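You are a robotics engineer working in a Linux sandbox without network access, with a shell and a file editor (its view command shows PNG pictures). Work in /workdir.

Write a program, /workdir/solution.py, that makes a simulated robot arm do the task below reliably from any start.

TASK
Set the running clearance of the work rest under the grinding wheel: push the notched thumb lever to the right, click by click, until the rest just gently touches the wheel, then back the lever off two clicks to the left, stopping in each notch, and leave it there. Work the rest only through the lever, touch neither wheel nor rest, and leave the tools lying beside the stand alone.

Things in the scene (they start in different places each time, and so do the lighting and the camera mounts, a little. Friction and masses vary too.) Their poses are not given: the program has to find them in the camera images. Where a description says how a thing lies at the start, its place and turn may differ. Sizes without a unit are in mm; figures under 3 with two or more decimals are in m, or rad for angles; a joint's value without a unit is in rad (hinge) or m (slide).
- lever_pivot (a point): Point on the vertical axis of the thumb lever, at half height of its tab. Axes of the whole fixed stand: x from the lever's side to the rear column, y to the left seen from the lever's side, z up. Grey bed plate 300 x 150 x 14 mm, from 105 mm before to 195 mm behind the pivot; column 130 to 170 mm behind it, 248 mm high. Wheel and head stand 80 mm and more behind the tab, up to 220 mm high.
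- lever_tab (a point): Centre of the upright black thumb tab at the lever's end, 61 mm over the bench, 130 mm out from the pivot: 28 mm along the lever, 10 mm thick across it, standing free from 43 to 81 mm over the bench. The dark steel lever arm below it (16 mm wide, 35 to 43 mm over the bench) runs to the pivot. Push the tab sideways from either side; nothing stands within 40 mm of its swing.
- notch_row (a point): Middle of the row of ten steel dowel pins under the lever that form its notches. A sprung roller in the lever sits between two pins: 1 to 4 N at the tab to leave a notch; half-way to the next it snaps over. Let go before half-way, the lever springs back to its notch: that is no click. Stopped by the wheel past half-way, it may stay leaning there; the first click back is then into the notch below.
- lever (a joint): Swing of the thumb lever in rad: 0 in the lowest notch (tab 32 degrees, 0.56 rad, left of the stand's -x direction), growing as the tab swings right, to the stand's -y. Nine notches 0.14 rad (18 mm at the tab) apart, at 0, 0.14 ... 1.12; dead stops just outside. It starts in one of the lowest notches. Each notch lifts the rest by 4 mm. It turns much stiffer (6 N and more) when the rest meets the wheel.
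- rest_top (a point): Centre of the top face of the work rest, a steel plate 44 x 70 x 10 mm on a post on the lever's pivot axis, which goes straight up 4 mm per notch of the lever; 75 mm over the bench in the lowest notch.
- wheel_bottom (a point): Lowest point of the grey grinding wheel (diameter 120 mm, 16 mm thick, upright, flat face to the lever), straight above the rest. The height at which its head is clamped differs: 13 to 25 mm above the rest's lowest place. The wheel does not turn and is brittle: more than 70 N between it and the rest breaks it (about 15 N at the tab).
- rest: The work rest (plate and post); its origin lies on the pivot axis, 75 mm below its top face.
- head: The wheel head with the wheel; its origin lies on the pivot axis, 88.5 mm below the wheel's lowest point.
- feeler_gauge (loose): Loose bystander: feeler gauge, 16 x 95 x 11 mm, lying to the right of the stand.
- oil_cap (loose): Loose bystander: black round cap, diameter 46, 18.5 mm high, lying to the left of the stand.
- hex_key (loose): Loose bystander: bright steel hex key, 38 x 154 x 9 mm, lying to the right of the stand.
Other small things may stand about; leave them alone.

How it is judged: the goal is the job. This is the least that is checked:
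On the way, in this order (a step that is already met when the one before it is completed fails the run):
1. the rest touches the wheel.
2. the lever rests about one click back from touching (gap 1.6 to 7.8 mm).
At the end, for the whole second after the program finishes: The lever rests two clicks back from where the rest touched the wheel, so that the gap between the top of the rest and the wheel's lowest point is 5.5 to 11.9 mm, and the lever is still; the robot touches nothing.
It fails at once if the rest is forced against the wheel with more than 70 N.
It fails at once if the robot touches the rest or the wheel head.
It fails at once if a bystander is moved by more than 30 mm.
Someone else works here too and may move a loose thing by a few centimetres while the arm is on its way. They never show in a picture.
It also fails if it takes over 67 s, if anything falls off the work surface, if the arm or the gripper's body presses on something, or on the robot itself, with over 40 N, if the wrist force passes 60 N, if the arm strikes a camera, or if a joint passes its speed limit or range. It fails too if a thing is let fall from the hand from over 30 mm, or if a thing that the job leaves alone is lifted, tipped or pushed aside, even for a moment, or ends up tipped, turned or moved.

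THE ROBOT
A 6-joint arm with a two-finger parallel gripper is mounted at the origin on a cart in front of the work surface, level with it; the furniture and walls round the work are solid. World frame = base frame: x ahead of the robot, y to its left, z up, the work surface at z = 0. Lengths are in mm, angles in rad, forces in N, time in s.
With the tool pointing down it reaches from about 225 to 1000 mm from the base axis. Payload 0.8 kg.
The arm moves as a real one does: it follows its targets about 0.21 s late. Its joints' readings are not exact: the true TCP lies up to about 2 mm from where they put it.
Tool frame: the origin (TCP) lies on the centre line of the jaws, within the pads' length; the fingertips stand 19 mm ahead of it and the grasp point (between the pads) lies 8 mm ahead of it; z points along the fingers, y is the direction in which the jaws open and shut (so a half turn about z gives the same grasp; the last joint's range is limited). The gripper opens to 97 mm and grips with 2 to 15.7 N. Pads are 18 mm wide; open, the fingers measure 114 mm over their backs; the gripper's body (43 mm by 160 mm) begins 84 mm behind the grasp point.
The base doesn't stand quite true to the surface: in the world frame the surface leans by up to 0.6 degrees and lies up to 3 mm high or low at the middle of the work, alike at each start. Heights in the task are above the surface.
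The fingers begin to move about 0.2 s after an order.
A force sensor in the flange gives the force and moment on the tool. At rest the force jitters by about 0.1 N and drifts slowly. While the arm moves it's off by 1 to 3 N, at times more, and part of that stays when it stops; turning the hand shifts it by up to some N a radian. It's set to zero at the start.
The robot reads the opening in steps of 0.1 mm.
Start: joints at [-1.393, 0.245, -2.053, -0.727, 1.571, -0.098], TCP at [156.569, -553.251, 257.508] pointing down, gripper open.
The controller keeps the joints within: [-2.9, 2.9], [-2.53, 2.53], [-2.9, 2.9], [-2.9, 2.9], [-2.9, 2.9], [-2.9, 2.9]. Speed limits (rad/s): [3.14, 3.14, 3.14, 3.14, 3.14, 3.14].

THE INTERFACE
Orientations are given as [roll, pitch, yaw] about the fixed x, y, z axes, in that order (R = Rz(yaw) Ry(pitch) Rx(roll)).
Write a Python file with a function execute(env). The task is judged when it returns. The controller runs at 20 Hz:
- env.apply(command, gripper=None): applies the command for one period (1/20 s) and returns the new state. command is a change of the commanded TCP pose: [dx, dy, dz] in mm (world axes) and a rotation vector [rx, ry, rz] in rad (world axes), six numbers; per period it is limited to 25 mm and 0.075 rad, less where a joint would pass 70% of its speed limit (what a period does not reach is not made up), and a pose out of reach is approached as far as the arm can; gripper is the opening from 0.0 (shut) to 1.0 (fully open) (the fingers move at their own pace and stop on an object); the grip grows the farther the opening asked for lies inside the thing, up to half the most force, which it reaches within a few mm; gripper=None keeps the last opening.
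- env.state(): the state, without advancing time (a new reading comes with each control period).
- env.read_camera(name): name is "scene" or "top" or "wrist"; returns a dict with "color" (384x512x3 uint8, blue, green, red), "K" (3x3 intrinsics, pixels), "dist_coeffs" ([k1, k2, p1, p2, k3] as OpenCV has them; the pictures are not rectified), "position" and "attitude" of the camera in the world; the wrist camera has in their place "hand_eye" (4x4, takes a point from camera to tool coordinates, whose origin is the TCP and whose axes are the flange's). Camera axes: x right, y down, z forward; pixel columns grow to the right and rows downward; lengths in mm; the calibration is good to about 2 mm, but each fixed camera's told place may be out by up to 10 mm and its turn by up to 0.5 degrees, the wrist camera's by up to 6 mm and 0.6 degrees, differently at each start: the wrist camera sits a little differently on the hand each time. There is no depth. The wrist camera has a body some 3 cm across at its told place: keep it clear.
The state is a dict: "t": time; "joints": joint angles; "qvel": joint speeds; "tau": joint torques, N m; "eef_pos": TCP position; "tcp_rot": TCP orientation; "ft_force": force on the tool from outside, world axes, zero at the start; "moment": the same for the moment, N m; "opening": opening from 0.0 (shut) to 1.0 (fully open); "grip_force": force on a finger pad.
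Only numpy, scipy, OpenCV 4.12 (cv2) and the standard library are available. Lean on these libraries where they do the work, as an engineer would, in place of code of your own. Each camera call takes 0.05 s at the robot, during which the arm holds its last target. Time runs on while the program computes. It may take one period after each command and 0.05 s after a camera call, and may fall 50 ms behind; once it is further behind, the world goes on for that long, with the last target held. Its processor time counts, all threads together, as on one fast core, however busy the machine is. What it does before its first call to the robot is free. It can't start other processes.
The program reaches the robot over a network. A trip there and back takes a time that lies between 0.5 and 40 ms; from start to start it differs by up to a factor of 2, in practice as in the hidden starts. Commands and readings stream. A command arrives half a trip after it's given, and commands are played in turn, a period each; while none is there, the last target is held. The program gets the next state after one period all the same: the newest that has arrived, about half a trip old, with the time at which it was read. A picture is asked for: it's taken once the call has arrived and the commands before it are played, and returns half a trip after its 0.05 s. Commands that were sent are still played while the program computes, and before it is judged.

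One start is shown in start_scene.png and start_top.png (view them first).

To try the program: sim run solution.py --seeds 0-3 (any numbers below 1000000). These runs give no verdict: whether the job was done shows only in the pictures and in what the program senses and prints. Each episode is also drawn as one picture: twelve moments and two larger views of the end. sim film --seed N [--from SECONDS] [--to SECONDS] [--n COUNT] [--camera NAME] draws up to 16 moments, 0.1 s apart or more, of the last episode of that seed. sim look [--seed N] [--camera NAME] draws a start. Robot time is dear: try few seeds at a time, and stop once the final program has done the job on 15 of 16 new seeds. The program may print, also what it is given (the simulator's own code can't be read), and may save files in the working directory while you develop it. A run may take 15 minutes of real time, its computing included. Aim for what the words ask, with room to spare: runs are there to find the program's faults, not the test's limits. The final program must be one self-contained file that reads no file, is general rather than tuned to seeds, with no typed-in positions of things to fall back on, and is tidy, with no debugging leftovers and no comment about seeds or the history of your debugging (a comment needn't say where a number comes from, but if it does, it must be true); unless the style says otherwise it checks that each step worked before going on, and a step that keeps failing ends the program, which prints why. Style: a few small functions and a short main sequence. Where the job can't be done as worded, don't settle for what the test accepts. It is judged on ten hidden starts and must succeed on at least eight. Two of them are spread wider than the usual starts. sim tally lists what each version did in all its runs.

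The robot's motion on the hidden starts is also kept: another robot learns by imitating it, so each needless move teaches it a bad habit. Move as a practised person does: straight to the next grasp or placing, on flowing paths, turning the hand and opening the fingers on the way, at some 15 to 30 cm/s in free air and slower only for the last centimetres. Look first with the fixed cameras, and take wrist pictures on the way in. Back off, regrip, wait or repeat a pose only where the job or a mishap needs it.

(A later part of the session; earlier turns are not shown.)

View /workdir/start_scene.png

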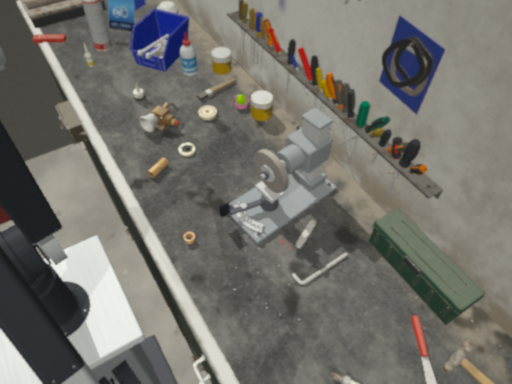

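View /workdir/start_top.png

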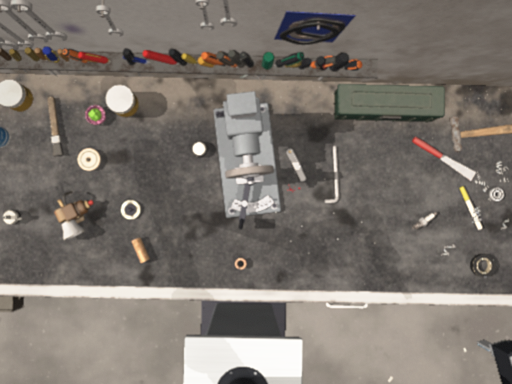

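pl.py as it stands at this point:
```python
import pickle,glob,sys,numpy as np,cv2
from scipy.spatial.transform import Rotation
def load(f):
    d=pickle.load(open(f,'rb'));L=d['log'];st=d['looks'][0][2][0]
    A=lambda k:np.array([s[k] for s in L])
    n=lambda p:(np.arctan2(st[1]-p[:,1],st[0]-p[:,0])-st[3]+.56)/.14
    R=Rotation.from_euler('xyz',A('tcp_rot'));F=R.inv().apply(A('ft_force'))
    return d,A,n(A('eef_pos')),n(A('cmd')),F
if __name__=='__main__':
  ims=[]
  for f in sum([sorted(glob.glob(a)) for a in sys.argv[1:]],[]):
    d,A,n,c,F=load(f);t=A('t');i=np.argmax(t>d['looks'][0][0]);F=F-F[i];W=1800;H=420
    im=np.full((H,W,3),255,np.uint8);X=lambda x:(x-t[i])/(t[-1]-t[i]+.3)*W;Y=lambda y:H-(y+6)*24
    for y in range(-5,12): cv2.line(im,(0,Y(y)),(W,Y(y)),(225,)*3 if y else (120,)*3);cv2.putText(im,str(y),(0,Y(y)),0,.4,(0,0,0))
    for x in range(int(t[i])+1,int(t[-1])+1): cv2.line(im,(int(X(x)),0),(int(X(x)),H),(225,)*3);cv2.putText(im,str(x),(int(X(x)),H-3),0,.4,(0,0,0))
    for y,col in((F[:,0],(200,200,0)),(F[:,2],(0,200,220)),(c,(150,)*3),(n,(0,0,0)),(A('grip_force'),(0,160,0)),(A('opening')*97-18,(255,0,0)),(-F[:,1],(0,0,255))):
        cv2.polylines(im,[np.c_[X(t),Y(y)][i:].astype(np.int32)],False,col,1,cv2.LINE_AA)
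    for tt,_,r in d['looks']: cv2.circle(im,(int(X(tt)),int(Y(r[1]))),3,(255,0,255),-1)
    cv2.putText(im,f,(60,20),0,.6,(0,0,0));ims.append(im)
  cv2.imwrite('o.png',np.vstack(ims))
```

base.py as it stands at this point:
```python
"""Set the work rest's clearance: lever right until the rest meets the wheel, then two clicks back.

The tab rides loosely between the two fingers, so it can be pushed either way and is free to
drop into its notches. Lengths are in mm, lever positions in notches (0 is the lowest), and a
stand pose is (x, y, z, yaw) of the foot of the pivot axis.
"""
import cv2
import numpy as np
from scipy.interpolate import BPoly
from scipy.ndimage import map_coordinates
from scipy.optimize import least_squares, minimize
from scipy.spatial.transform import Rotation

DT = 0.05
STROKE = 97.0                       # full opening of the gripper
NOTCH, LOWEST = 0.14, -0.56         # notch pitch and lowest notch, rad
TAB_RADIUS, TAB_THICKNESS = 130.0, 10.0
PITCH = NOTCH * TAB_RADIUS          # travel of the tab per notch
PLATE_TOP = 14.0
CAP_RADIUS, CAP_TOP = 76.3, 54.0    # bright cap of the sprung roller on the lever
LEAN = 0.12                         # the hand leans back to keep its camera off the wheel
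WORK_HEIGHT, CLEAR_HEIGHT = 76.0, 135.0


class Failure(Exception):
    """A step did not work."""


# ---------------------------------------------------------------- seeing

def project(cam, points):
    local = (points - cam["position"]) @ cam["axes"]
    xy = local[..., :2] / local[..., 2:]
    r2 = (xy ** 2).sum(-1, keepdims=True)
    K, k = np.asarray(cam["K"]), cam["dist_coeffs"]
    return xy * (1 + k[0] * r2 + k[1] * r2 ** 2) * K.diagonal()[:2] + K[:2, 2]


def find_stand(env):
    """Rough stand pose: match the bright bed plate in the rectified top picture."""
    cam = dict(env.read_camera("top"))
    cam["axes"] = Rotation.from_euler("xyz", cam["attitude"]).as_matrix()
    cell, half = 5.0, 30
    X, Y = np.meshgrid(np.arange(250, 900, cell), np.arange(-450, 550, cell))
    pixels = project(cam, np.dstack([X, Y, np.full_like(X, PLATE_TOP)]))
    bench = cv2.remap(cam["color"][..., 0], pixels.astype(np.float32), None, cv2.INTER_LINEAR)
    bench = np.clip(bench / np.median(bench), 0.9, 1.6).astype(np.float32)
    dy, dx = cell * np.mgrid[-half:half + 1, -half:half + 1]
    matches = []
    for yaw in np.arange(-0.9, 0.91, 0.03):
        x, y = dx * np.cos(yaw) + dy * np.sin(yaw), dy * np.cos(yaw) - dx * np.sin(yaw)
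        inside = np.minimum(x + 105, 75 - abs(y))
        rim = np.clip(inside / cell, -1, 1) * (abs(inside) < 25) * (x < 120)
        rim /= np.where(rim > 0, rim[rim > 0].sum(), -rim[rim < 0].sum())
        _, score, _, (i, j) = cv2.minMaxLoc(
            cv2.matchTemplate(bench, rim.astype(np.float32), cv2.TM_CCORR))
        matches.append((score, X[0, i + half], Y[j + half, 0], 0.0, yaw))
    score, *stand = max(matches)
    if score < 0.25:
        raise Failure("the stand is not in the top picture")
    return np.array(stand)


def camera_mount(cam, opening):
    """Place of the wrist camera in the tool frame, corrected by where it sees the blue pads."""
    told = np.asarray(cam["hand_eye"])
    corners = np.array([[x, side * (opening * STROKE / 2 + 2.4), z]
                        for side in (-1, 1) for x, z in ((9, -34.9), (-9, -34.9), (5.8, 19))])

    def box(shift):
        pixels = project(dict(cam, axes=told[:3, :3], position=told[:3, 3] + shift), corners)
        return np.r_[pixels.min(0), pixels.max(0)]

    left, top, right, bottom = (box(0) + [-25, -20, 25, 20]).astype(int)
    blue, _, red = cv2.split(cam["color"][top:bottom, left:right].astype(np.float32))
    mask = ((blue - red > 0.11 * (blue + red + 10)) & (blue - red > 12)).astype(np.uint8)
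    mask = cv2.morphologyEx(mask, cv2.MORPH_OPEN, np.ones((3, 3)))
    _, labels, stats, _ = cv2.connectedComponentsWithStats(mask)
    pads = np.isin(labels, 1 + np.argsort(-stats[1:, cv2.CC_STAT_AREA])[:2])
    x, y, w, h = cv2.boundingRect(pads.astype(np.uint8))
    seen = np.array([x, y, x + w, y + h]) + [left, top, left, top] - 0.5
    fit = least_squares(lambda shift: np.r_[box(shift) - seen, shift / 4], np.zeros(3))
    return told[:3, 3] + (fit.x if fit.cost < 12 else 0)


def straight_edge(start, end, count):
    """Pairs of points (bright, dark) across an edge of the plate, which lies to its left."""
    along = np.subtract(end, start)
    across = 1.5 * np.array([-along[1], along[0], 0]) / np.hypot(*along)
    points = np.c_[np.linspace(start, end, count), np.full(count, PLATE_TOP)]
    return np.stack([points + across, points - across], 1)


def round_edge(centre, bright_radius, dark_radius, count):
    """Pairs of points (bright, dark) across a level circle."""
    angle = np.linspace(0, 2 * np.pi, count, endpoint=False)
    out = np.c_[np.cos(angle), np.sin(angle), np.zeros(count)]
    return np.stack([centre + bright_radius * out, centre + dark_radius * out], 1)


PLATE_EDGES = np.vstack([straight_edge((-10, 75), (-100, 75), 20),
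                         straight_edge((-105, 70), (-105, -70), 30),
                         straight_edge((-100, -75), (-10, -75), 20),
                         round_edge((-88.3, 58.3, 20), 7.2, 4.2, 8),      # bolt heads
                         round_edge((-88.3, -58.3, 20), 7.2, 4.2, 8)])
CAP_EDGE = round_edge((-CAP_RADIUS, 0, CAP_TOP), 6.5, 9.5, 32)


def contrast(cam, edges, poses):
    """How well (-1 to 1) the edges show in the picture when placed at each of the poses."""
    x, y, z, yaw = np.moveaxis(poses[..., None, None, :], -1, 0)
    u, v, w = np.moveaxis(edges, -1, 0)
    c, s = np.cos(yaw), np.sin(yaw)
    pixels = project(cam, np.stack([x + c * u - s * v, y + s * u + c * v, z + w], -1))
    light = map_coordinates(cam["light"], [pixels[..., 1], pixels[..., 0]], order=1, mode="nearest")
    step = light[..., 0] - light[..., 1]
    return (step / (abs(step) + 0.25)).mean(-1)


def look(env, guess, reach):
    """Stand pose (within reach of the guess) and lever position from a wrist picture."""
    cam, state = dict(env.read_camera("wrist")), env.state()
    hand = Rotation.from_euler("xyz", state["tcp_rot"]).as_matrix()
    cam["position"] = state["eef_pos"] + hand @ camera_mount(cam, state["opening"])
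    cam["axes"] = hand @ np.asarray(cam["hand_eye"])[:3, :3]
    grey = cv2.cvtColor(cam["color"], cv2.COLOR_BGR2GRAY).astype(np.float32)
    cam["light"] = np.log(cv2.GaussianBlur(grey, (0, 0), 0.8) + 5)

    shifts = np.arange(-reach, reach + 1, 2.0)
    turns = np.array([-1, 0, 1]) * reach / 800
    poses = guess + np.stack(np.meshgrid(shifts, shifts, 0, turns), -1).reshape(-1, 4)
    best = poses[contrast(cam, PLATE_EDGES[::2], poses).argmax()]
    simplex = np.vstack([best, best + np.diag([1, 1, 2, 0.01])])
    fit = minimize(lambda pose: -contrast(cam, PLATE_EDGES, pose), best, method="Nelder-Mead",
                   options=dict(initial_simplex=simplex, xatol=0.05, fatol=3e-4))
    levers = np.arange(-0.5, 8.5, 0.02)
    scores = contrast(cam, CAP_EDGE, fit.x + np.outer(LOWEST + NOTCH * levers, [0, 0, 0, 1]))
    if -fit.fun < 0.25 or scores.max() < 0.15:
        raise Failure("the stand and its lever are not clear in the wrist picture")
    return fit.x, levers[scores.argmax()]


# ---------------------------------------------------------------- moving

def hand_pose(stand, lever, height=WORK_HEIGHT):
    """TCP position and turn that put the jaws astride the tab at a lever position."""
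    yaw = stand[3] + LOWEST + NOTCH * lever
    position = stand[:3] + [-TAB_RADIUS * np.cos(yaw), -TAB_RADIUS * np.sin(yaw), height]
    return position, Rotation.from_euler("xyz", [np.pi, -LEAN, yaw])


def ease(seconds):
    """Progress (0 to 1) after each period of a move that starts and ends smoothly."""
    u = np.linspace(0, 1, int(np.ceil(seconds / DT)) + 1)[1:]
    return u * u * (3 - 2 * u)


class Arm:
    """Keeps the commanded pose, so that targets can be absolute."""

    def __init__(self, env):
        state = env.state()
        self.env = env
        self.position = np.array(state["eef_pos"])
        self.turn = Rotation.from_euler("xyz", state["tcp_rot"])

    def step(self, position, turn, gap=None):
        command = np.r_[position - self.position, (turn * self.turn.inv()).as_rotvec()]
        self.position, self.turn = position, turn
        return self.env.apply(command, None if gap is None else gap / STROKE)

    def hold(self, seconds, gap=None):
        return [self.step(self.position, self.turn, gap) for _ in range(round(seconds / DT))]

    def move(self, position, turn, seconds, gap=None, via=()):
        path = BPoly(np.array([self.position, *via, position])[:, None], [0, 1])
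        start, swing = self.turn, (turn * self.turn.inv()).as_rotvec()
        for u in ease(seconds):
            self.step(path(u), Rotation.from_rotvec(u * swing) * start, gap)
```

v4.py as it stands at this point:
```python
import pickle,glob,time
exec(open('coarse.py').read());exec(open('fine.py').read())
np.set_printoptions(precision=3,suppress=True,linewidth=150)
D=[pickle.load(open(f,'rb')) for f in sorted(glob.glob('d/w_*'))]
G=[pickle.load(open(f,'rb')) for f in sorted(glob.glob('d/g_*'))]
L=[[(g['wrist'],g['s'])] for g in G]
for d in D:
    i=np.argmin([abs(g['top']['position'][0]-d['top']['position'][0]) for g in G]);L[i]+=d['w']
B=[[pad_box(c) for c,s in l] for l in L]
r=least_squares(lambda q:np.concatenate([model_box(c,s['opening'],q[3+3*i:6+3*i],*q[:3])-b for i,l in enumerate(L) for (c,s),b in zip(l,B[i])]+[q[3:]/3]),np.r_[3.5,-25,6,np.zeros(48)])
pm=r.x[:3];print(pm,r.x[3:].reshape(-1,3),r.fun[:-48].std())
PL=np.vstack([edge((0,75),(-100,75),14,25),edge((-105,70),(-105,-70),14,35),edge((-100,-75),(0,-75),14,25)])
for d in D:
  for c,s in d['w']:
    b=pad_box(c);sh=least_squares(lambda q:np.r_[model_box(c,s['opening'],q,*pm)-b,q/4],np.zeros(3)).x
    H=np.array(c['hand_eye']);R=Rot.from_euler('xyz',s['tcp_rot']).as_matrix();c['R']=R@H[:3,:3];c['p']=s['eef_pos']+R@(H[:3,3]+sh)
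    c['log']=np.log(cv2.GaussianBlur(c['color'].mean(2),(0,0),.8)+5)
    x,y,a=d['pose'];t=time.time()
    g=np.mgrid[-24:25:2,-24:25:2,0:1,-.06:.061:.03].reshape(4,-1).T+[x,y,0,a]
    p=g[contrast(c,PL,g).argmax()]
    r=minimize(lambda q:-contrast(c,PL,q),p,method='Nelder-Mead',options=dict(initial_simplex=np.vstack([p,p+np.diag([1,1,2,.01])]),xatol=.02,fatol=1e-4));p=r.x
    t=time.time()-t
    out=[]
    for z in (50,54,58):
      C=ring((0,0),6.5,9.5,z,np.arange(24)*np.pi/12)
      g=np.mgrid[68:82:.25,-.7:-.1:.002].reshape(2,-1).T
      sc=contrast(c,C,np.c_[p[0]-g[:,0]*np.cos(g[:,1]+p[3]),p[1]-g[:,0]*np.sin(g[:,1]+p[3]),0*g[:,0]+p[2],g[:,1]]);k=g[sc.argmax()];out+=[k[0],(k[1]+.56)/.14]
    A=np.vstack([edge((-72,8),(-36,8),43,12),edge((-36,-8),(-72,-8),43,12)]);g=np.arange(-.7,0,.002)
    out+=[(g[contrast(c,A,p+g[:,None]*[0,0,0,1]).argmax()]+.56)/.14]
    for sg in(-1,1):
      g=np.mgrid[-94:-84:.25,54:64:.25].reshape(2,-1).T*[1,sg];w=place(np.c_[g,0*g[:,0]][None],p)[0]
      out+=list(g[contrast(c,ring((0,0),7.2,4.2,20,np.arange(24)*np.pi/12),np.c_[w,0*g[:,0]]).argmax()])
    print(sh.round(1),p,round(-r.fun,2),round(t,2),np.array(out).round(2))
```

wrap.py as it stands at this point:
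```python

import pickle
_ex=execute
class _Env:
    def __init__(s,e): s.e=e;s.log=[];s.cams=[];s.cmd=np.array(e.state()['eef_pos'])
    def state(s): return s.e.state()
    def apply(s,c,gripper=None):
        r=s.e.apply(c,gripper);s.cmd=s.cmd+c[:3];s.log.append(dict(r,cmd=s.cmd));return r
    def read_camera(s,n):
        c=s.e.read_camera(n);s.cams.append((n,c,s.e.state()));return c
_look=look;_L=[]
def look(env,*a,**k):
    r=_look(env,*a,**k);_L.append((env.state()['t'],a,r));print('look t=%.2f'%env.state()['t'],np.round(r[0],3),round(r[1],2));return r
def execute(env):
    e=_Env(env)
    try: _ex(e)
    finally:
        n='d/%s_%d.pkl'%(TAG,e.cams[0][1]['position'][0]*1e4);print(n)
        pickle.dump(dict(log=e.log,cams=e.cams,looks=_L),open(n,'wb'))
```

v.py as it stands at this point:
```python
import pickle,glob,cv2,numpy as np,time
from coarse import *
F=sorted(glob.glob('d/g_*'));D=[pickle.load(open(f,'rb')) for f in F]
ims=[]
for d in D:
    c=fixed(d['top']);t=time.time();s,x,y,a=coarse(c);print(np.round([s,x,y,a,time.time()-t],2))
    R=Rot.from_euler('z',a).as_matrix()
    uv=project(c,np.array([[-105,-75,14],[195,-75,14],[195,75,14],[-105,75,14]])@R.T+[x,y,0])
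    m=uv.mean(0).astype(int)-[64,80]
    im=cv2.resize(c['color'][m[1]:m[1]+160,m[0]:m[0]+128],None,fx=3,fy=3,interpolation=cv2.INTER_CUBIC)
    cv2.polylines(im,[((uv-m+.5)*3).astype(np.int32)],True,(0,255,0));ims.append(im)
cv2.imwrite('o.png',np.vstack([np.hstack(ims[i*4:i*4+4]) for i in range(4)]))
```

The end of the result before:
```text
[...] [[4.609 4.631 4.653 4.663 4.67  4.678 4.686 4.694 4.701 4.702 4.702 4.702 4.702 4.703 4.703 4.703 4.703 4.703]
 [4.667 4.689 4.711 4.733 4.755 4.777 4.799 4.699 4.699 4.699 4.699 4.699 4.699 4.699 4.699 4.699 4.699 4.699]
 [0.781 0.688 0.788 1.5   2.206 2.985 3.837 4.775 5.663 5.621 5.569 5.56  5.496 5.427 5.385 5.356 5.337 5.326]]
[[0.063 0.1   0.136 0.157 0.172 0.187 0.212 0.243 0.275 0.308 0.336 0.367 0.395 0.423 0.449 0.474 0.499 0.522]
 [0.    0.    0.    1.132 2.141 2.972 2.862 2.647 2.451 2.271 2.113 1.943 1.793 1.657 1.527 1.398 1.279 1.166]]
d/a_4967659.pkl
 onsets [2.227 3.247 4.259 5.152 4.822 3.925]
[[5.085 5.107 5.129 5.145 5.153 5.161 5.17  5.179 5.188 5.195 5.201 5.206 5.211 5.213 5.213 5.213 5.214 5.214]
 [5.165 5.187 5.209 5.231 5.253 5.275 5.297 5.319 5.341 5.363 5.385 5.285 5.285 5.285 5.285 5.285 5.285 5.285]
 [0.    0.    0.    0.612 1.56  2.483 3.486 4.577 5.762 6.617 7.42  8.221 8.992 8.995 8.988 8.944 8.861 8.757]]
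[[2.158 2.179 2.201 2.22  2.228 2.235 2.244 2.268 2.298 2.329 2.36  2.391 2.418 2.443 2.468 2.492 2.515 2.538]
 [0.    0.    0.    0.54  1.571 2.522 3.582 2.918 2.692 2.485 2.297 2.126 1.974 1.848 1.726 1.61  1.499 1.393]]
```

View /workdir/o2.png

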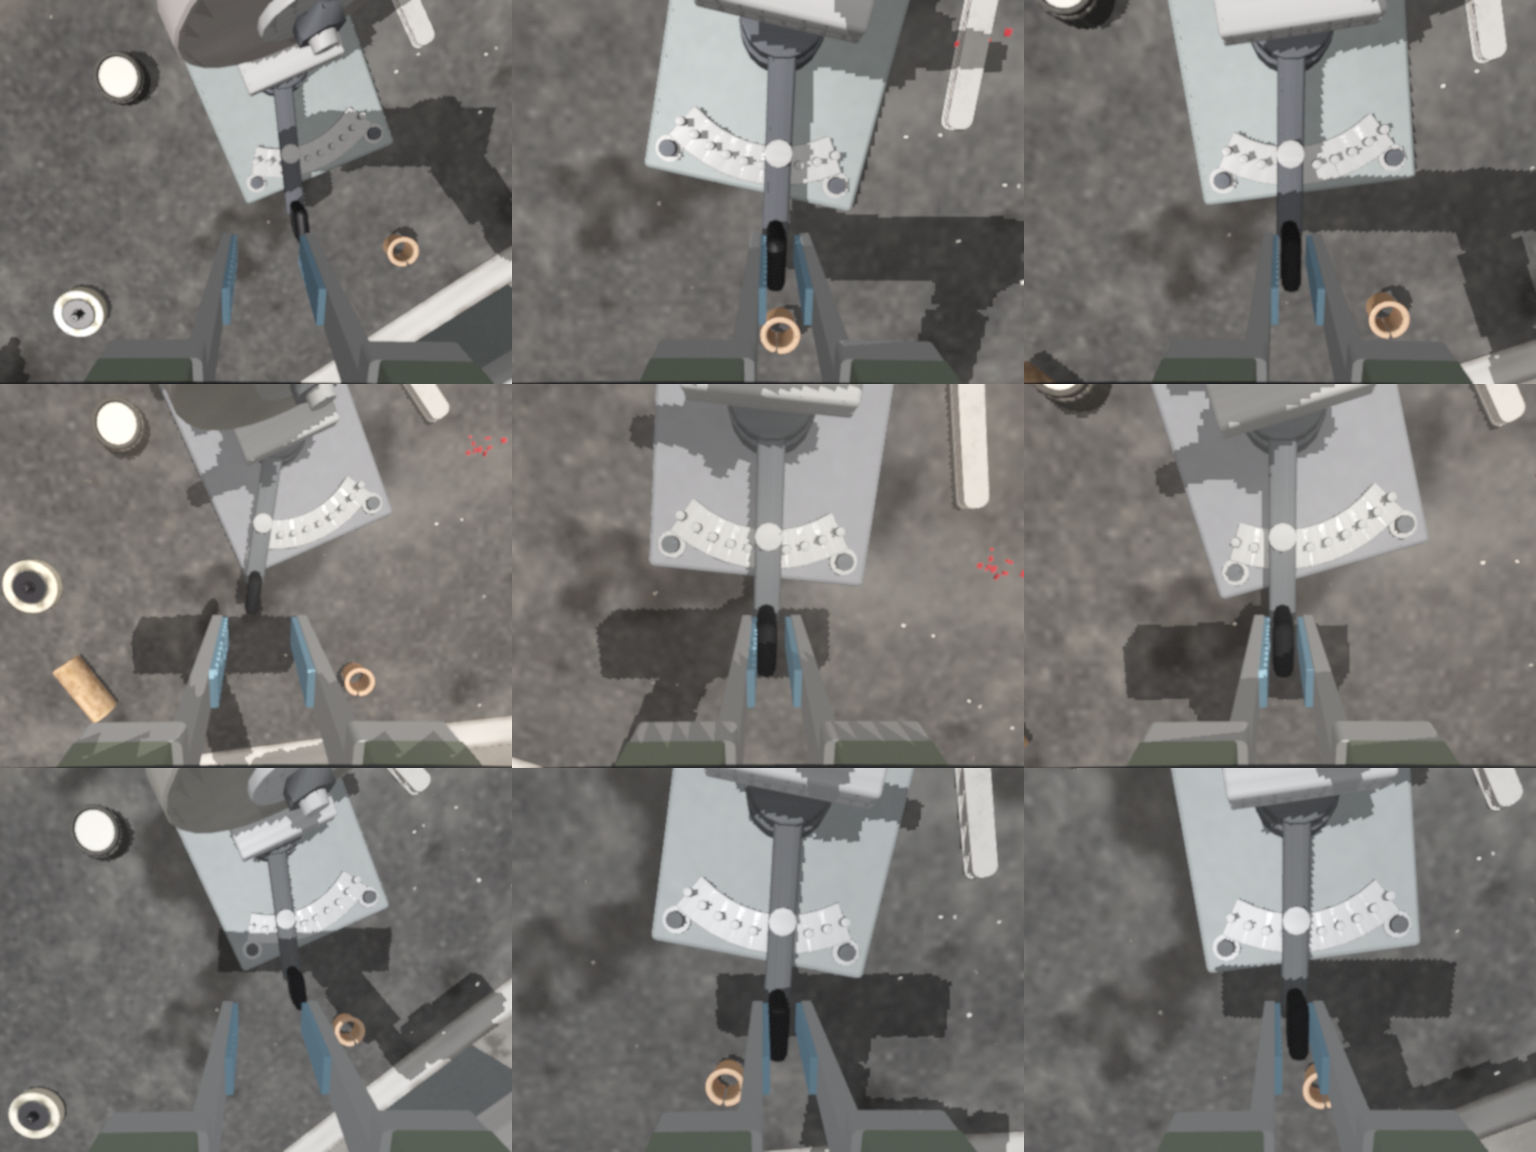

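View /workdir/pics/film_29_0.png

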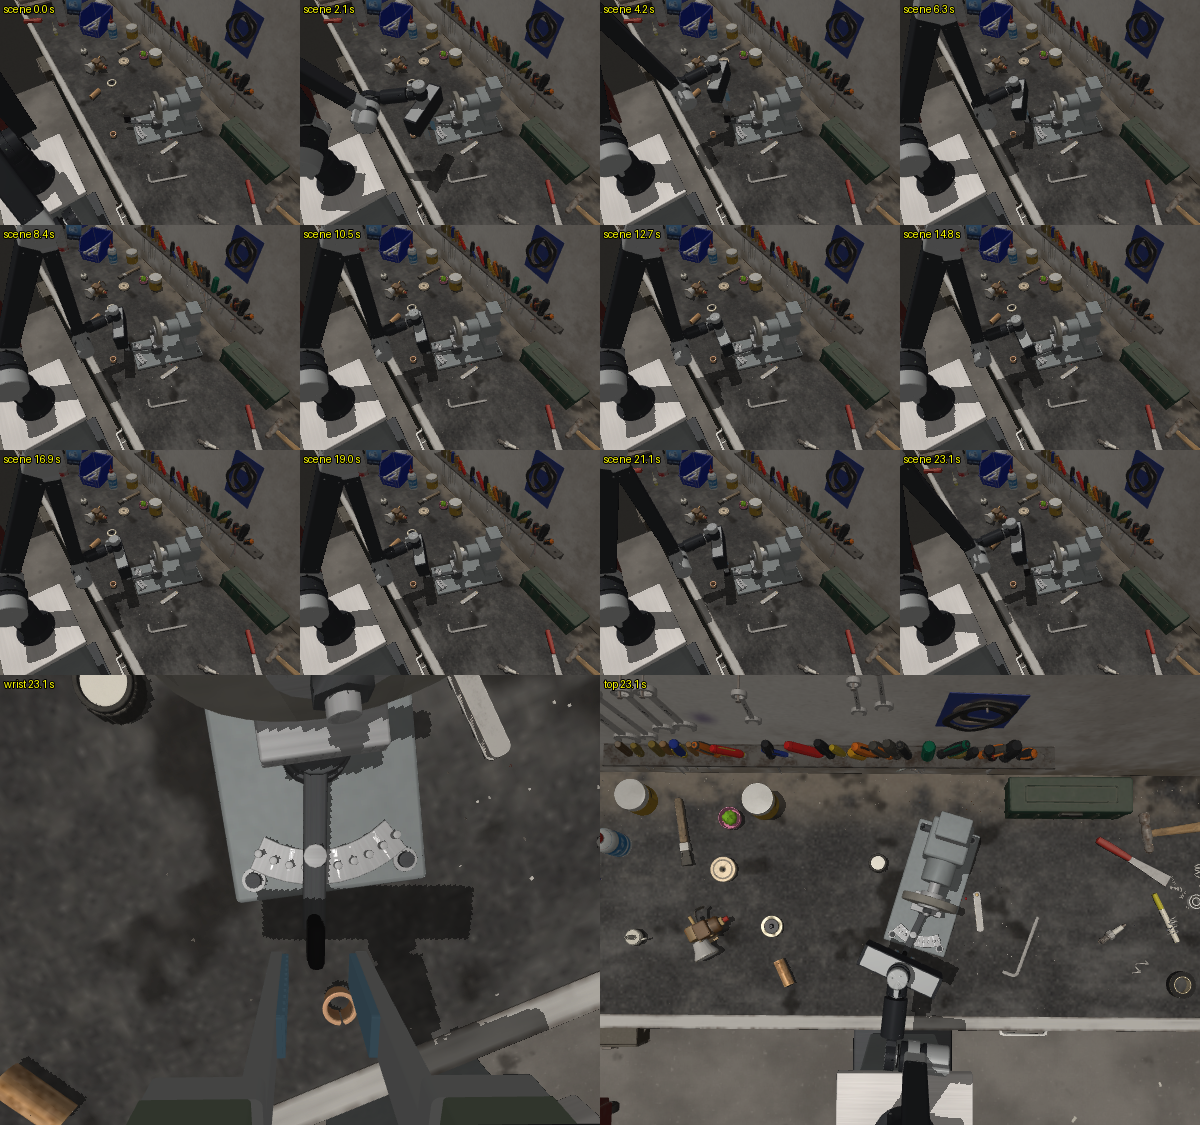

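```bash
cd /workdir; cat > solution.py <<'E'
"""Set the work rest's clearance: lever right until the rest meets the wheel, then two clicks back.

The tab rides loosely between the two fingers, so it can be pushed either way and is free to
drop into its notches. Lengths are in mm, lever positions in notches (0 is the lowest), and a
stand pose is (x, y, z, yaw) of the foot of the pivot axis.
"""
import cv2
import numpy as np
from scipy.interpolate import BPoly, interp1d
from scipy.ndimage import map_coordinates
from scipy.optimize import least_squares, minimize
from scipy.signal import find_peaks
from scipy.spatial.transform import Rotation

DT = 0.05
STROKE = 97.0                           # full opening of the gripper
NOTCH, LOWEST = 0.14, -0.56             # notch pitch and direction of the lowest notch, rad
TAB_RADIUS = 130.0
PITCH = NOTCH * TAB_RADIUS              # travel of the tab per notch
PLATE_TOP = 14.0
LEAN = 0.12                             # the hand leans back to keep its camera off the wheel
WORK_HEIGHT, VIEW_HEIGHT = 76.0, 165.0  # of the TCP
WIDE_GAP, WORK_GAP = 32.0, 16.0         # between the pads; the tab is 10 thick
NOTCH_FORCE, TOUCH_FORCE = 4.0, 5.0     # most that a notch resists; sign of the wheel, N
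STIFFNESS = 110.0                       # of finger and blocked lever together, N per notch


class Failure(Exception):
    """A step did not work."""


# ---------------------------------------------------------------- seeing

def project(cam, points):
    local = (points - cam["position"]) @ cam["axes"]
    xy = local[..., :2] / local[..., 2:]
    r2 = (xy ** 2).sum(-1, keepdims=True)
    K, k = np.asarray(cam["K"]), cam["dist_coeffs"]
    return xy * (1 + k[0] * r2 + k[1] * r2 ** 2) * K.diagonal()[:2] + K[:2, 2]


def find_stand(env):
    """Rough stand pose: match the bright bed plate in the rectified top picture."""
    cam = dict(env.read_camera("top"))
    cam["axes"] = Rotation.from_euler("xyz", cam["attitude"]).as_matrix()
    cell, half = 5.0, 30
    X, Y = np.meshgrid(np.arange(250, 900, cell), np.arange(-500, 550, cell))
    pixels = project(cam, np.dstack([X, Y, np.full_like(X, PLATE_TOP)]))
    bench = cv2.remap(cam["color"][..., 0], pixels.astype(np.float32), None, cv2.INTER_LINEAR)
    bench = np.clip(bench / np.median(bench), 0.9, 1.6).astype(np.float32)
    dy, dx = cell * np.mgrid[-half:half + 1, -half:half + 1]
    matches = []
    for yaw in np.arange(-0.9, 0.91, 0.03):
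        x, y = dx * np.cos(yaw) + dy * np.sin(yaw), dy * np.cos(yaw) - dx * np.sin(yaw)
        inside = np.minimum(x + 105, 75 - abs(y))
        rim = np.clip(inside / cell, -1, 1) * (abs(inside) < 25) * (x < 120)
        rim /= np.where(rim > 0, rim[rim > 0].sum(), -rim[rim < 0].sum())
        _, score, _, (i, j) = cv2.minMaxLoc(
            cv2.matchTemplate(bench, rim.astype(np.float32), cv2.TM_CCORR))
        matches.append((score, X[0, i + half], Y[j + half, 0], 0.0, yaw))
    score, *stand = max(matches)
    if score < 0.25:
        raise Failure("the stand is not in the top picture")
    return np.array(stand)


def find_camera_mount(env):
    """Place of the wrist camera in the tool frame, corrected by where it sees the blue pads."""
    cam, pad_back = env.read_camera("wrist"), env.state()["opening"] * STROKE / 2 + 2.4
    told = np.asarray(cam["hand_eye"])
    corners = np.array([[x, y, z] for y in (-pad_back, pad_back)
                        for x, z in ((9, -34.9), (-9, -34.9), (5.8, 19))])

    def box(shift):
        pixels = project(dict(cam, axes=told[:3, :3], position=told[:3, 3] + shift), corners)
        return np.r_[pixels.min(0), pixels.max(0)]

    left, top, right, bottom = (box(0) + [-25, -20, 25, 20]).astype(int)
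    blue, _, red = cv2.split(cam["color"][top:bottom, left:right].astype(np.float32))
    mask = (blue - red > np.maximum(0.11 * (blue + red + 10), 12)).astype(np.uint8)
    mask = cv2.morphologyEx(mask, cv2.MORPH_OPEN, np.ones((3, 3)))
    _, labels, stats, _ = cv2.connectedComponentsWithStats(mask)
    pads = np.isin(labels, 1 + np.flatnonzero(stats[1:, cv2.CC_STAT_AREA] > 300))
    x, y, w, h = cv2.boundingRect(pads.astype(np.uint8))
    seen = np.array([x, y, x + w, y + h]) + [left, top, left, top] - 0.5
    fit = least_squares(lambda shift: np.r_[box(shift) - seen, shift / 4], np.zeros(3))
    return told[:3, 3] + (fit.x if fit.cost < 12 else 0)


def plate_edge(start, end, count):
    """Pairs of points (bright, dark) across an edge that has the plate on its right."""
    along = np.subtract(end, start)
    across = 1.5 * np.array([along[1], -along[0], 0]) / np.hypot(*along)
    points = np.c_[np.linspace(start, end, count), np.full(count, PLATE_TOP)]
    return np.stack([points + across, points - across], 1)


def round_edge(centre, bright_radius, dark_radius, count):
    """Pairs of points (bright, dark) across a level circle."""
    angle = np.linspace(0, 2 * np.pi, count, endpoint=False)
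    out = np.c_[np.cos(angle), np.sin(angle), np.zeros(count)]
    return np.stack([centre + bright_radius * out, centre + dark_radius * out], 1)


STAND_EDGES = np.vstack([plate_edge((-10, -75), (-100, -75), 20),
                         plate_edge((-105, -70), (-105, 70), 30),
                         plate_edge((-100, 75), (-10, 75), 20),
                         round_edge((-88.3, 58.3, 20), 7.2, 4.2, 8),    # the two front bolts
                         round_edge((-88.3, -58.3, 20), 7.2, 4.2, 8)])
LEVER_EDGES = round_edge((-76.3, 0, 54), 6.5, 9.5, 32)                  # cap over the roller


def contrast(cam, edges, poses):
    """How well (-1 to 1) the edges show in the picture when placed at each of the poses."""
    x, y, z, yaw = np.moveaxis(poses[..., None, None, :], -1, 0)
    u, v, w = np.moveaxis(edges, -1, 0)
    c, s = np.cos(yaw), np.sin(yaw)
    pixels = project(cam, np.stack([x + c * u - s * v, y + s * u + c * v, z + w], -1))
    light = map_coordinates(cam["light"], [pixels[..., 1], pixels[..., 0]], order=1, mode="nearest")
    step = light[..., 0] - light[..., 1]
    return (step / (abs(step) + 0.25)).mean(-1)


def look(arm, guess, reach=6):
    """Stand pose (within reach of the guess) and lever position from a wrist picture."""
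    cam, state = dict(arm.env.read_camera("wrist")), arm.env.state()
    hand = Rotation.from_euler("xyz", state["tcp_rot"]).as_matrix()
    cam["position"] = state["eef_pos"] + hand @ arm.camera_mount
    cam["axes"] = hand @ np.asarray(cam["hand_eye"])[:3, :3]
    grey = cv2.cvtColor(cam["color"], cv2.COLOR_BGR2GRAY).astype(np.float32)
    cam["light"] = np.log(cv2.GaussianBlur(grey, (0, 0), 0.8) + 5)

    shifts, turns = np.arange(-reach, reach + 1, 2.0), np.array([-1, 0, 1]) * reach / 1000
    poses = guess + np.stack(np.meshgrid(shifts, shifts, 0, turns), -1).reshape(-1, 4)
    best = poses[contrast(cam, STAND_EDGES[::2], poses).argmax()]
    simplex = np.vstack([best, best + np.diag([1, 1, 2, 0.01])])
    fit = minimize(lambda pose: -contrast(cam, STAND_EDGES, pose), best, method="Nelder-Mead",
                   options=dict(initial_simplex=simplex, xatol=0.05, fatol=3e-4))
    levers = np.arange(-0.4, 8.4, 0.02)
    scores = contrast(cam, LEVER_EDGES, fit.x + np.outer(LOWEST + NOTCH * levers, [0, 0, 0, 1]))
    if -fit.fun < 0.3 or scores.max() < 0.15:
        raise Failure("the stand and its lever are not clear in the wrist picture")
    return fit.x, levers[scores.argmax()]


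# ---------------------------------------------------------------- moving

def hand_pose(stand, lever, height=WORK_HEIGHT):
    """TCP position and turn that put the jaws astride the tab at a lever position."""
    yaw = stand[3] + LOWEST + NOTCH * lever
    position = stand[:3] + [-TAB_RADIUS * np.cos(yaw), -TAB_RADIUS * np.sin(yaw), height]
    return position, Rotation.from_euler("xyz", [np.pi, -LEAN, yaw])


def lever_at(stand, position):
    """The lever position that points at a place."""
    dx, dy = stand[:2] - position[:2]
    return (np.arctan2(dy, dx) - stand[3] - LOWEST) / NOTCH


def tab_force(state):
    """Force between the tab and the one pad that pushes it (the reading is the pads' mean)."""
    return 2 * state["grip_force"]


def ease(distance, speed):
    """Progress (up to 1) after each period of a move that starts and ends smoothly."""
    pace = np.convolve(np.ones(int(abs(distance) / speed / DT) + 1), np.hanning(12)[1:-1])
    return np.minimum(np.cumsum(pace) / pace.sum(), 1)


class Arm:
    """Keeps the commanded pose, so that targets can be absolute."""

    def __init__(self, env):
        self.env = env
        self.camera_mount = find_camera_mount(env)
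        self.position = np.array(env.state()["eef_pos"])
        self.turn = Rotation.from_euler("xyz", env.state()["tcp_rot"])

    def step(self, position, turn, gap=None):
        command = np.r_[position - self.position, (turn * self.turn.inv()).as_rotvec()]
        self.position, self.turn = position, turn
        return self.env.apply(command, None if gap is None else gap / STROKE)

    def hold(self, seconds, gap=None):
        for _ in range(round(seconds / DT)):
            self.step(self.position, self.turn, gap)

    def fly(self, position, turn, speed, via=(), max_lift=np.inf):
        """Follow a smooth curve with parted fingers; give up if something holds the hand up."""
        curve = BPoly(np.array([self.position, *via, position])[:, None], [0, 1])
        points = curve(np.linspace(0, 1, 200))
        length = np.r_[0, np.linalg.norm(np.diff(points, axis=0), axis=1).cumsum()]
        path = interp1d(length / length[-1], points, axis=0)
        start, swing = self.turn, (turn * self.turn.inv()).as_rotvec()
        unloaded = self.env.state()["ft_force"][2]
        for u in ease(length[-1], speed):
            state = self.step(path(u), Rotation.from_rotvec(u * swing) * start, WIDE_GAP)
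            if state["ft_force"][2] - unloaded > max_lift:
                self.step(np.array(state["eef_pos"]), self.turn)
                raise Failure("the fingers met something on the way down")


# ---------------------------------------------------------------- the job

def let_go(arm, stand):
    """Part the fingers and lift them clear of the tab, if they are down beside it."""
    rise = stand[2] + WORK_HEIGHT + 50 - arm.position[2]
    if rise > 1:
        arm.fly(arm.position + [0, 0, rise], arm.turn, 180)


def straddle_tab(arm, stand):
    """Put the fingers on either side of the tab, looking on the way; return the exact stand pose."""
    for view_notch in (3, 4, 2):
        view, _ = hand_pose(stand, view_notch, VIEW_HEIGHT)
        arm.fly(view, hand_pose(stand, 1)[1], 280, via=[view + [0, -120, 70]])
        try:
            stand, lever = look(arm, stand, reach=42)
            position, turn = hand_pose(stand, round(lever))
            arm.fly(position, turn, 130, via=position + [[0, 0, 70], [0, 0, 55]], max_lift=10)
            arm.hold(0.25, WORK_GAP)
            stand, lever = look(arm, stand)
            if np.linalg.norm(hand_pose(stand, lever)[0] - arm.position) > 8:
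                raise Failure("the tab is not between the fingers")
            return stand
        except Failure as failure:
            print(f"Reaching for the tab: {failure}")
            let_go(arm, stand)
    raise Failure("could not get the fingers round the tab")


def push_to_wheel(arm, stand):
    """Push right through the notches until the lever stays stiff; return the places and forces felt."""
    lever, speed = lever_at(stand, arm.position), 0.0
    unloaded = np.array(arm.env.state()["ft_force"])
    places, forces = [lever], [0.0]
    while lever < 7.9:
        speed = min(speed + 4, np.interp(lever, [2.6, 3.0], [22, 10]))  # the wheel is past notch 3
        lever += speed * DT / PITCH
        state = arm.step(*hand_pose(stand, lever))
        forces.append(tab_force(state))
        places.append(lever_at(stand, state["eef_pos"]) - forces[-1] / STIFFNESS)
        if arm.turn.inv().apply(unloaded - state["ft_force"])[1] > forces[-1] + 9:
            raise Failure("the hand is held back by something that the pads do not feel")
        if forces[-1] > TOUCH_FORCE and forces[-2] > TOUCH_FORCE / 2:
            lever -= speed * 0.2 / PITCH    # take back what the lagging arm has yet to travel
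            arm.step(*hand_pose(stand, lever))
            arm.hold(0.25)
            if tab_force(arm.env.state()) > NOTCH_FORCE:
                return places, forces
    raise Failure("the lever came to the end of its swing without meeting the wheel")


def touch_position(arm, stand, places, forces):
    """Lever position at the touch, measured from the last notch left and checked by eye."""
    breakaways, _ = find_peaks(forces, prominence=0.6, width=3)
    seen = look(arm, stand)[1] - tab_force(arm.env.state()) / STIFFNESS
    if not len(breakaways):
        return seen
    last = places[breakaways[-1] - 1]
    felt = round(last) + places[-1] - last
    if abs(felt - seen) > 0.35:
        raise Failure(f"the touch was felt at notch {felt:.2f} but seen at {seen:.2f}")
    return felt


def click_back(arm, stand, notch):
    """Swing the lever into a notch, let it come to rest and check that it sits there."""
    for _ in range(3):
        start = lever_at(stand, arm.position)
        for u in ease((notch - start) * PITCH, 30):
            arm.step(*hand_pose(stand, start + u * (notch - start)))
        arm.hold(0.5)
        stand, lever = look(arm, stand)
        if abs(lever - notch) < 0.25:
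            return
    raise Failure(f"the lever stays at {lever:.2f} instead of notch {notch}")


def execute(env):
    arm, stand = Arm(env), None
    try:
        stand = find_stand(env)
        stand = straddle_tab(arm, stand)
        touch = touch_position(arm, stand, *push_to_wheel(arm, stand))
        # Short of half-way the fall back into the notch is no click; clearly past it, it is one.
        top = round(touch - 0.03)
        click_back(arm, stand, top - 1)
        click_back(arm, stand, top - 2)
        print(f"Touched at notch {touch:.2f}; lever left in notch {top - 2}, "
              f"gap about {4 * (touch - top + 2):.1f} mm.")
    except Failure as failure:
        print(f"Stopped: {failure}.")
    if stand is not None:
        let_go(arm, stand)
        arm.hold(0.2)
E
sed -i 's/^def look(env,/def look(arm,/; s/r=_look(env,/env=arm.env;r=_look(arm,/' wrap.py
sed -i "s/^import pickle/import pickle\nnp.set_printoptions(suppress=True)/" wrap.py
cat > dev.sh <<'E'
(sed 's/^    if -fit.fun < 0.3 or/    print("q %.2f %.2f 2nd %.2f"%(-fit.fun,scores.max(),scores[abs(levers-levers[scores.argmax()])>.5].max()),end=" ")\n&/; s/^    if abs(felt - seen)/    print("felt %.3f seen %.3f F %.1f"%(felt,seen,tab_force(arm.env.state())),np.round(np.array(places)[breakaways-1],2),np.round(np.array(forces)[breakaways],1))\n&/; s/^    return told\[:3, 3\] +/    print("mount",fit.x.round(1),round(fit.cost,1),end=" ")\n&/; s/^    if score < 0.25/    print("top %.2f"%score,np.round(stand,2))\n&/' solution.py; echo "TAG='$1'"; cat wrap.py) > dev.py
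sim run dev.py --seeds $2 | sed 's/(forces smoothed.*limit)//'
E
bash dev.sh b 3-6;python3 pl.py 'd/b_*'
```

View /workdir/o.png

```text
seed 3: stopped at 16.44 s: the program stopped with an error, or used up its computing time (16.44 s, 0.1 s of it while the program computed)
  peaks : {'wrist_N': 7.69, 'joint_speed': 0.22}
  printed:
    Traceback (most recent call last):
      File "/workdir/dev.py", line 322, in execute
        n='d/%s_%d.pkl'%(TAG,e.cams[0][1]['position'][0]*1e4);print(n)
                             ~~~~~~~~~~~~^^^^^^^^^^^^
    KeyError: 'position'
    mount [-1.1  0.   1.1] 0.1 top 0.57 [550.     5.     0.     0.06]
    q 0.55 0.52 2nd 0.20 look t=3.07 [552.536  17.314  -2.112   0.051] 1.1
    q 0.57 0.47 2nd 0.19 look t=4.74 [551.876  10.61    1.065   0.042] 1.0
    q 0.60 0.42 2nd 0.15 look t=11.87 [551.988  10.44    0.805   0.04 ] 5.24
    felt 5.164 seen 5.173 F 7.4 [0.72 1.13 2.15 3.16 4.17] [3.3 3.1 2.8 3.  3. ]
    q 0.58 0.43 2nd 0.17 look t=13.80 [552.167  10.71    0.893   0.042] 4.04
    q 0.59 0.43 2nd 0.16 look t=15.48 [552.08   10.916   1.111   0.044] 3.06
    Touched at notch 5.16; lever left in notch 3, gap about 8.7 mm.
seed 4: stopped at 17.47 s: the program stopped with an error, or used up its computing time (17.47 s, 0.1 s of it while the program computed)
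  peaks : {'wrist_N': 8.6, 'joint_speed': 0.24}
  printed:
    Traceback (most recent call last):
      File "/workdir/dev.py", line 322, in execute
        n='d/%s_%d.pkl'%(TAG,e.cams[0][1]['position'][0]*1e4);print(n)
                             ~~~~~~~~~~~~^^^^^^^^^^^^
    KeyError: 'position'
    mount [-2.2  0.2 -5.1] 1.1 top 0.63 [595.   125.     0.    -0.27]
    q 0.56 0.50 2nd 0.18 look t=3.67 [604.079 128.096  -3.286  -0.249] 2.06
    q 0.61 0.47 2nd 0.17 look t=5.26 [602.027 121.356  -0.407  -0.255] 1.98
    q 0.61 0.44 2nd 0.17 look t=13.04 [602.008 121.011  -0.586  -0.256] 6.0
    felt 5.947 seen 5.933 F 7.4 [1.67 2.11 3.14 4.14 5.15] [2.5 3.1 2.9 3.  2.9]
    q 0.61 0.43 2nd 0.17 look t=14.82 [602.01  121.166  -0.39   -0.256] 5.0
    q 0.61 0.44 2nd 0.15 look t=16.51 [601.988 121.42   -0.267  -0.255] 4.0
    Touched at notch 5.95; lever left in notch 4, gap about 7.8 mm.
seed 5: stopped at 15.67 s: the program stopped with an error, or used up its computing time (15.67 s, 0.11 s of it while the program computed)
  peaks : {'wrist_N': 7.28, 'joint_speed': 0.21}
  printed:
    Traceback (most recent call last):
      File "/workdir/dev.py", line 322, in execute
        n='d/%s_%d.pkl'%(TAG,e.cams[0][1]['position'][0]*1e4);print(n)
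                             ~~~~~~~~~~~~^^^^^^^^^^^^
    KeyError: 'position'
    mount [-5.3 -1.4 -3.4] 1.6 top 0.51 [610.    30.     0.    -0.12]
    q 0.55 0.52 2nd 0.24 look t=3.33 [609.792  32.437  -5.558  -0.132] 0.96
    q 0.56 0.58 2nd 0.21 look t=4.97 [606.725  25.673  -1.26   -0.145] 0.86
    q 0.57 0.60 2nd 0.19 look t=11.35 [608.644  26.046  -1.015  -0.139] 4.74
    felt 4.758 seen 4.677 F 6.9 [0.69 1.08 2.1  3.12 4.13] [3.1 3.  3.  2.9 3. ]
    q 0.56 0.58 2nd 0.20 look t=13.03 [608.345  25.939  -0.939  -0.143] 3.94
    q 0.57 0.59 2nd 0.19 look t=14.72 [607.783  26.181  -1.171  -0.139] 2.9
    Touched at notch 4.76; lever left in notch 3, gap about 7.0 mm.
seed 6: stopped at 15.22 s: the program stopped with an error, or used up its computing time (15.22 s, 0.11 s of it while the program computed)
  peaks : {'wrist_N': 8.71, 'joint_speed': 0.22}
  printed:
    Traceback (most recent call last):
      File "/workdir/dev.py", line 322, in execute
        n='d/%s_%d.pkl'%(TAG,e.cams[0][1]['position'][0]*1e4);print(n)
                             ~~~~~~~~~~~~^^^^^^^^^^^^
    KeyError: 'position'
    mount [-0.8 -1.7  3.8] 0.6 top 0.55 [580.    30.     0.    -0.06]
    q 0.53 0.59 2nd 0.21 look t=3.28 [582.156  40.137  -4.596  -0.068] 0.02
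    q 0.54 0.54 2nd 0.21 look t=5.07 [580.628  33.334  -0.707  -0.074] -0.12
    q 0.61 0.48 2nd 0.16 look t=10.80 [580.874  33.043  -0.458  -0.08 ] 4.02
    felt 3.957 seen 3.950 F 7.7 [-0.31  0.07  1.09  2.1   3.11] [3.2 3.  2.9 2.9 2.9]
    q 0.61 0.48 2nd 0.15 look t=12.58 [580.931  33.264  -0.375  -0.078] 3.02
    q 0.60 0.48 2nd 0.19 look t=14.27 [580.871  33.303  -0.504  -0.077] 1.98
    Touched at notch 3.96; lever left in notch 2, gap about 7.8 mm.
seed 3 drawn, picture: /workdir/pics/film_33_3.png
seed 4 drawn, picture: /workdir/pics/film_33_4.png
seed 5 drawn, picture: /workdir/pics/film_33_5.png
seed 6 drawn, picture: /workdir/pics/film_33_6.png
4 run
Traceback (most recent call last):
  File "/workdir/pl.py", line 20, in <module>
    cv2.imwrite('o.png',np.vstack(ims))
                        ~~~~~~~~~^^^^^
ValueError: need at least one array to concatenate
```

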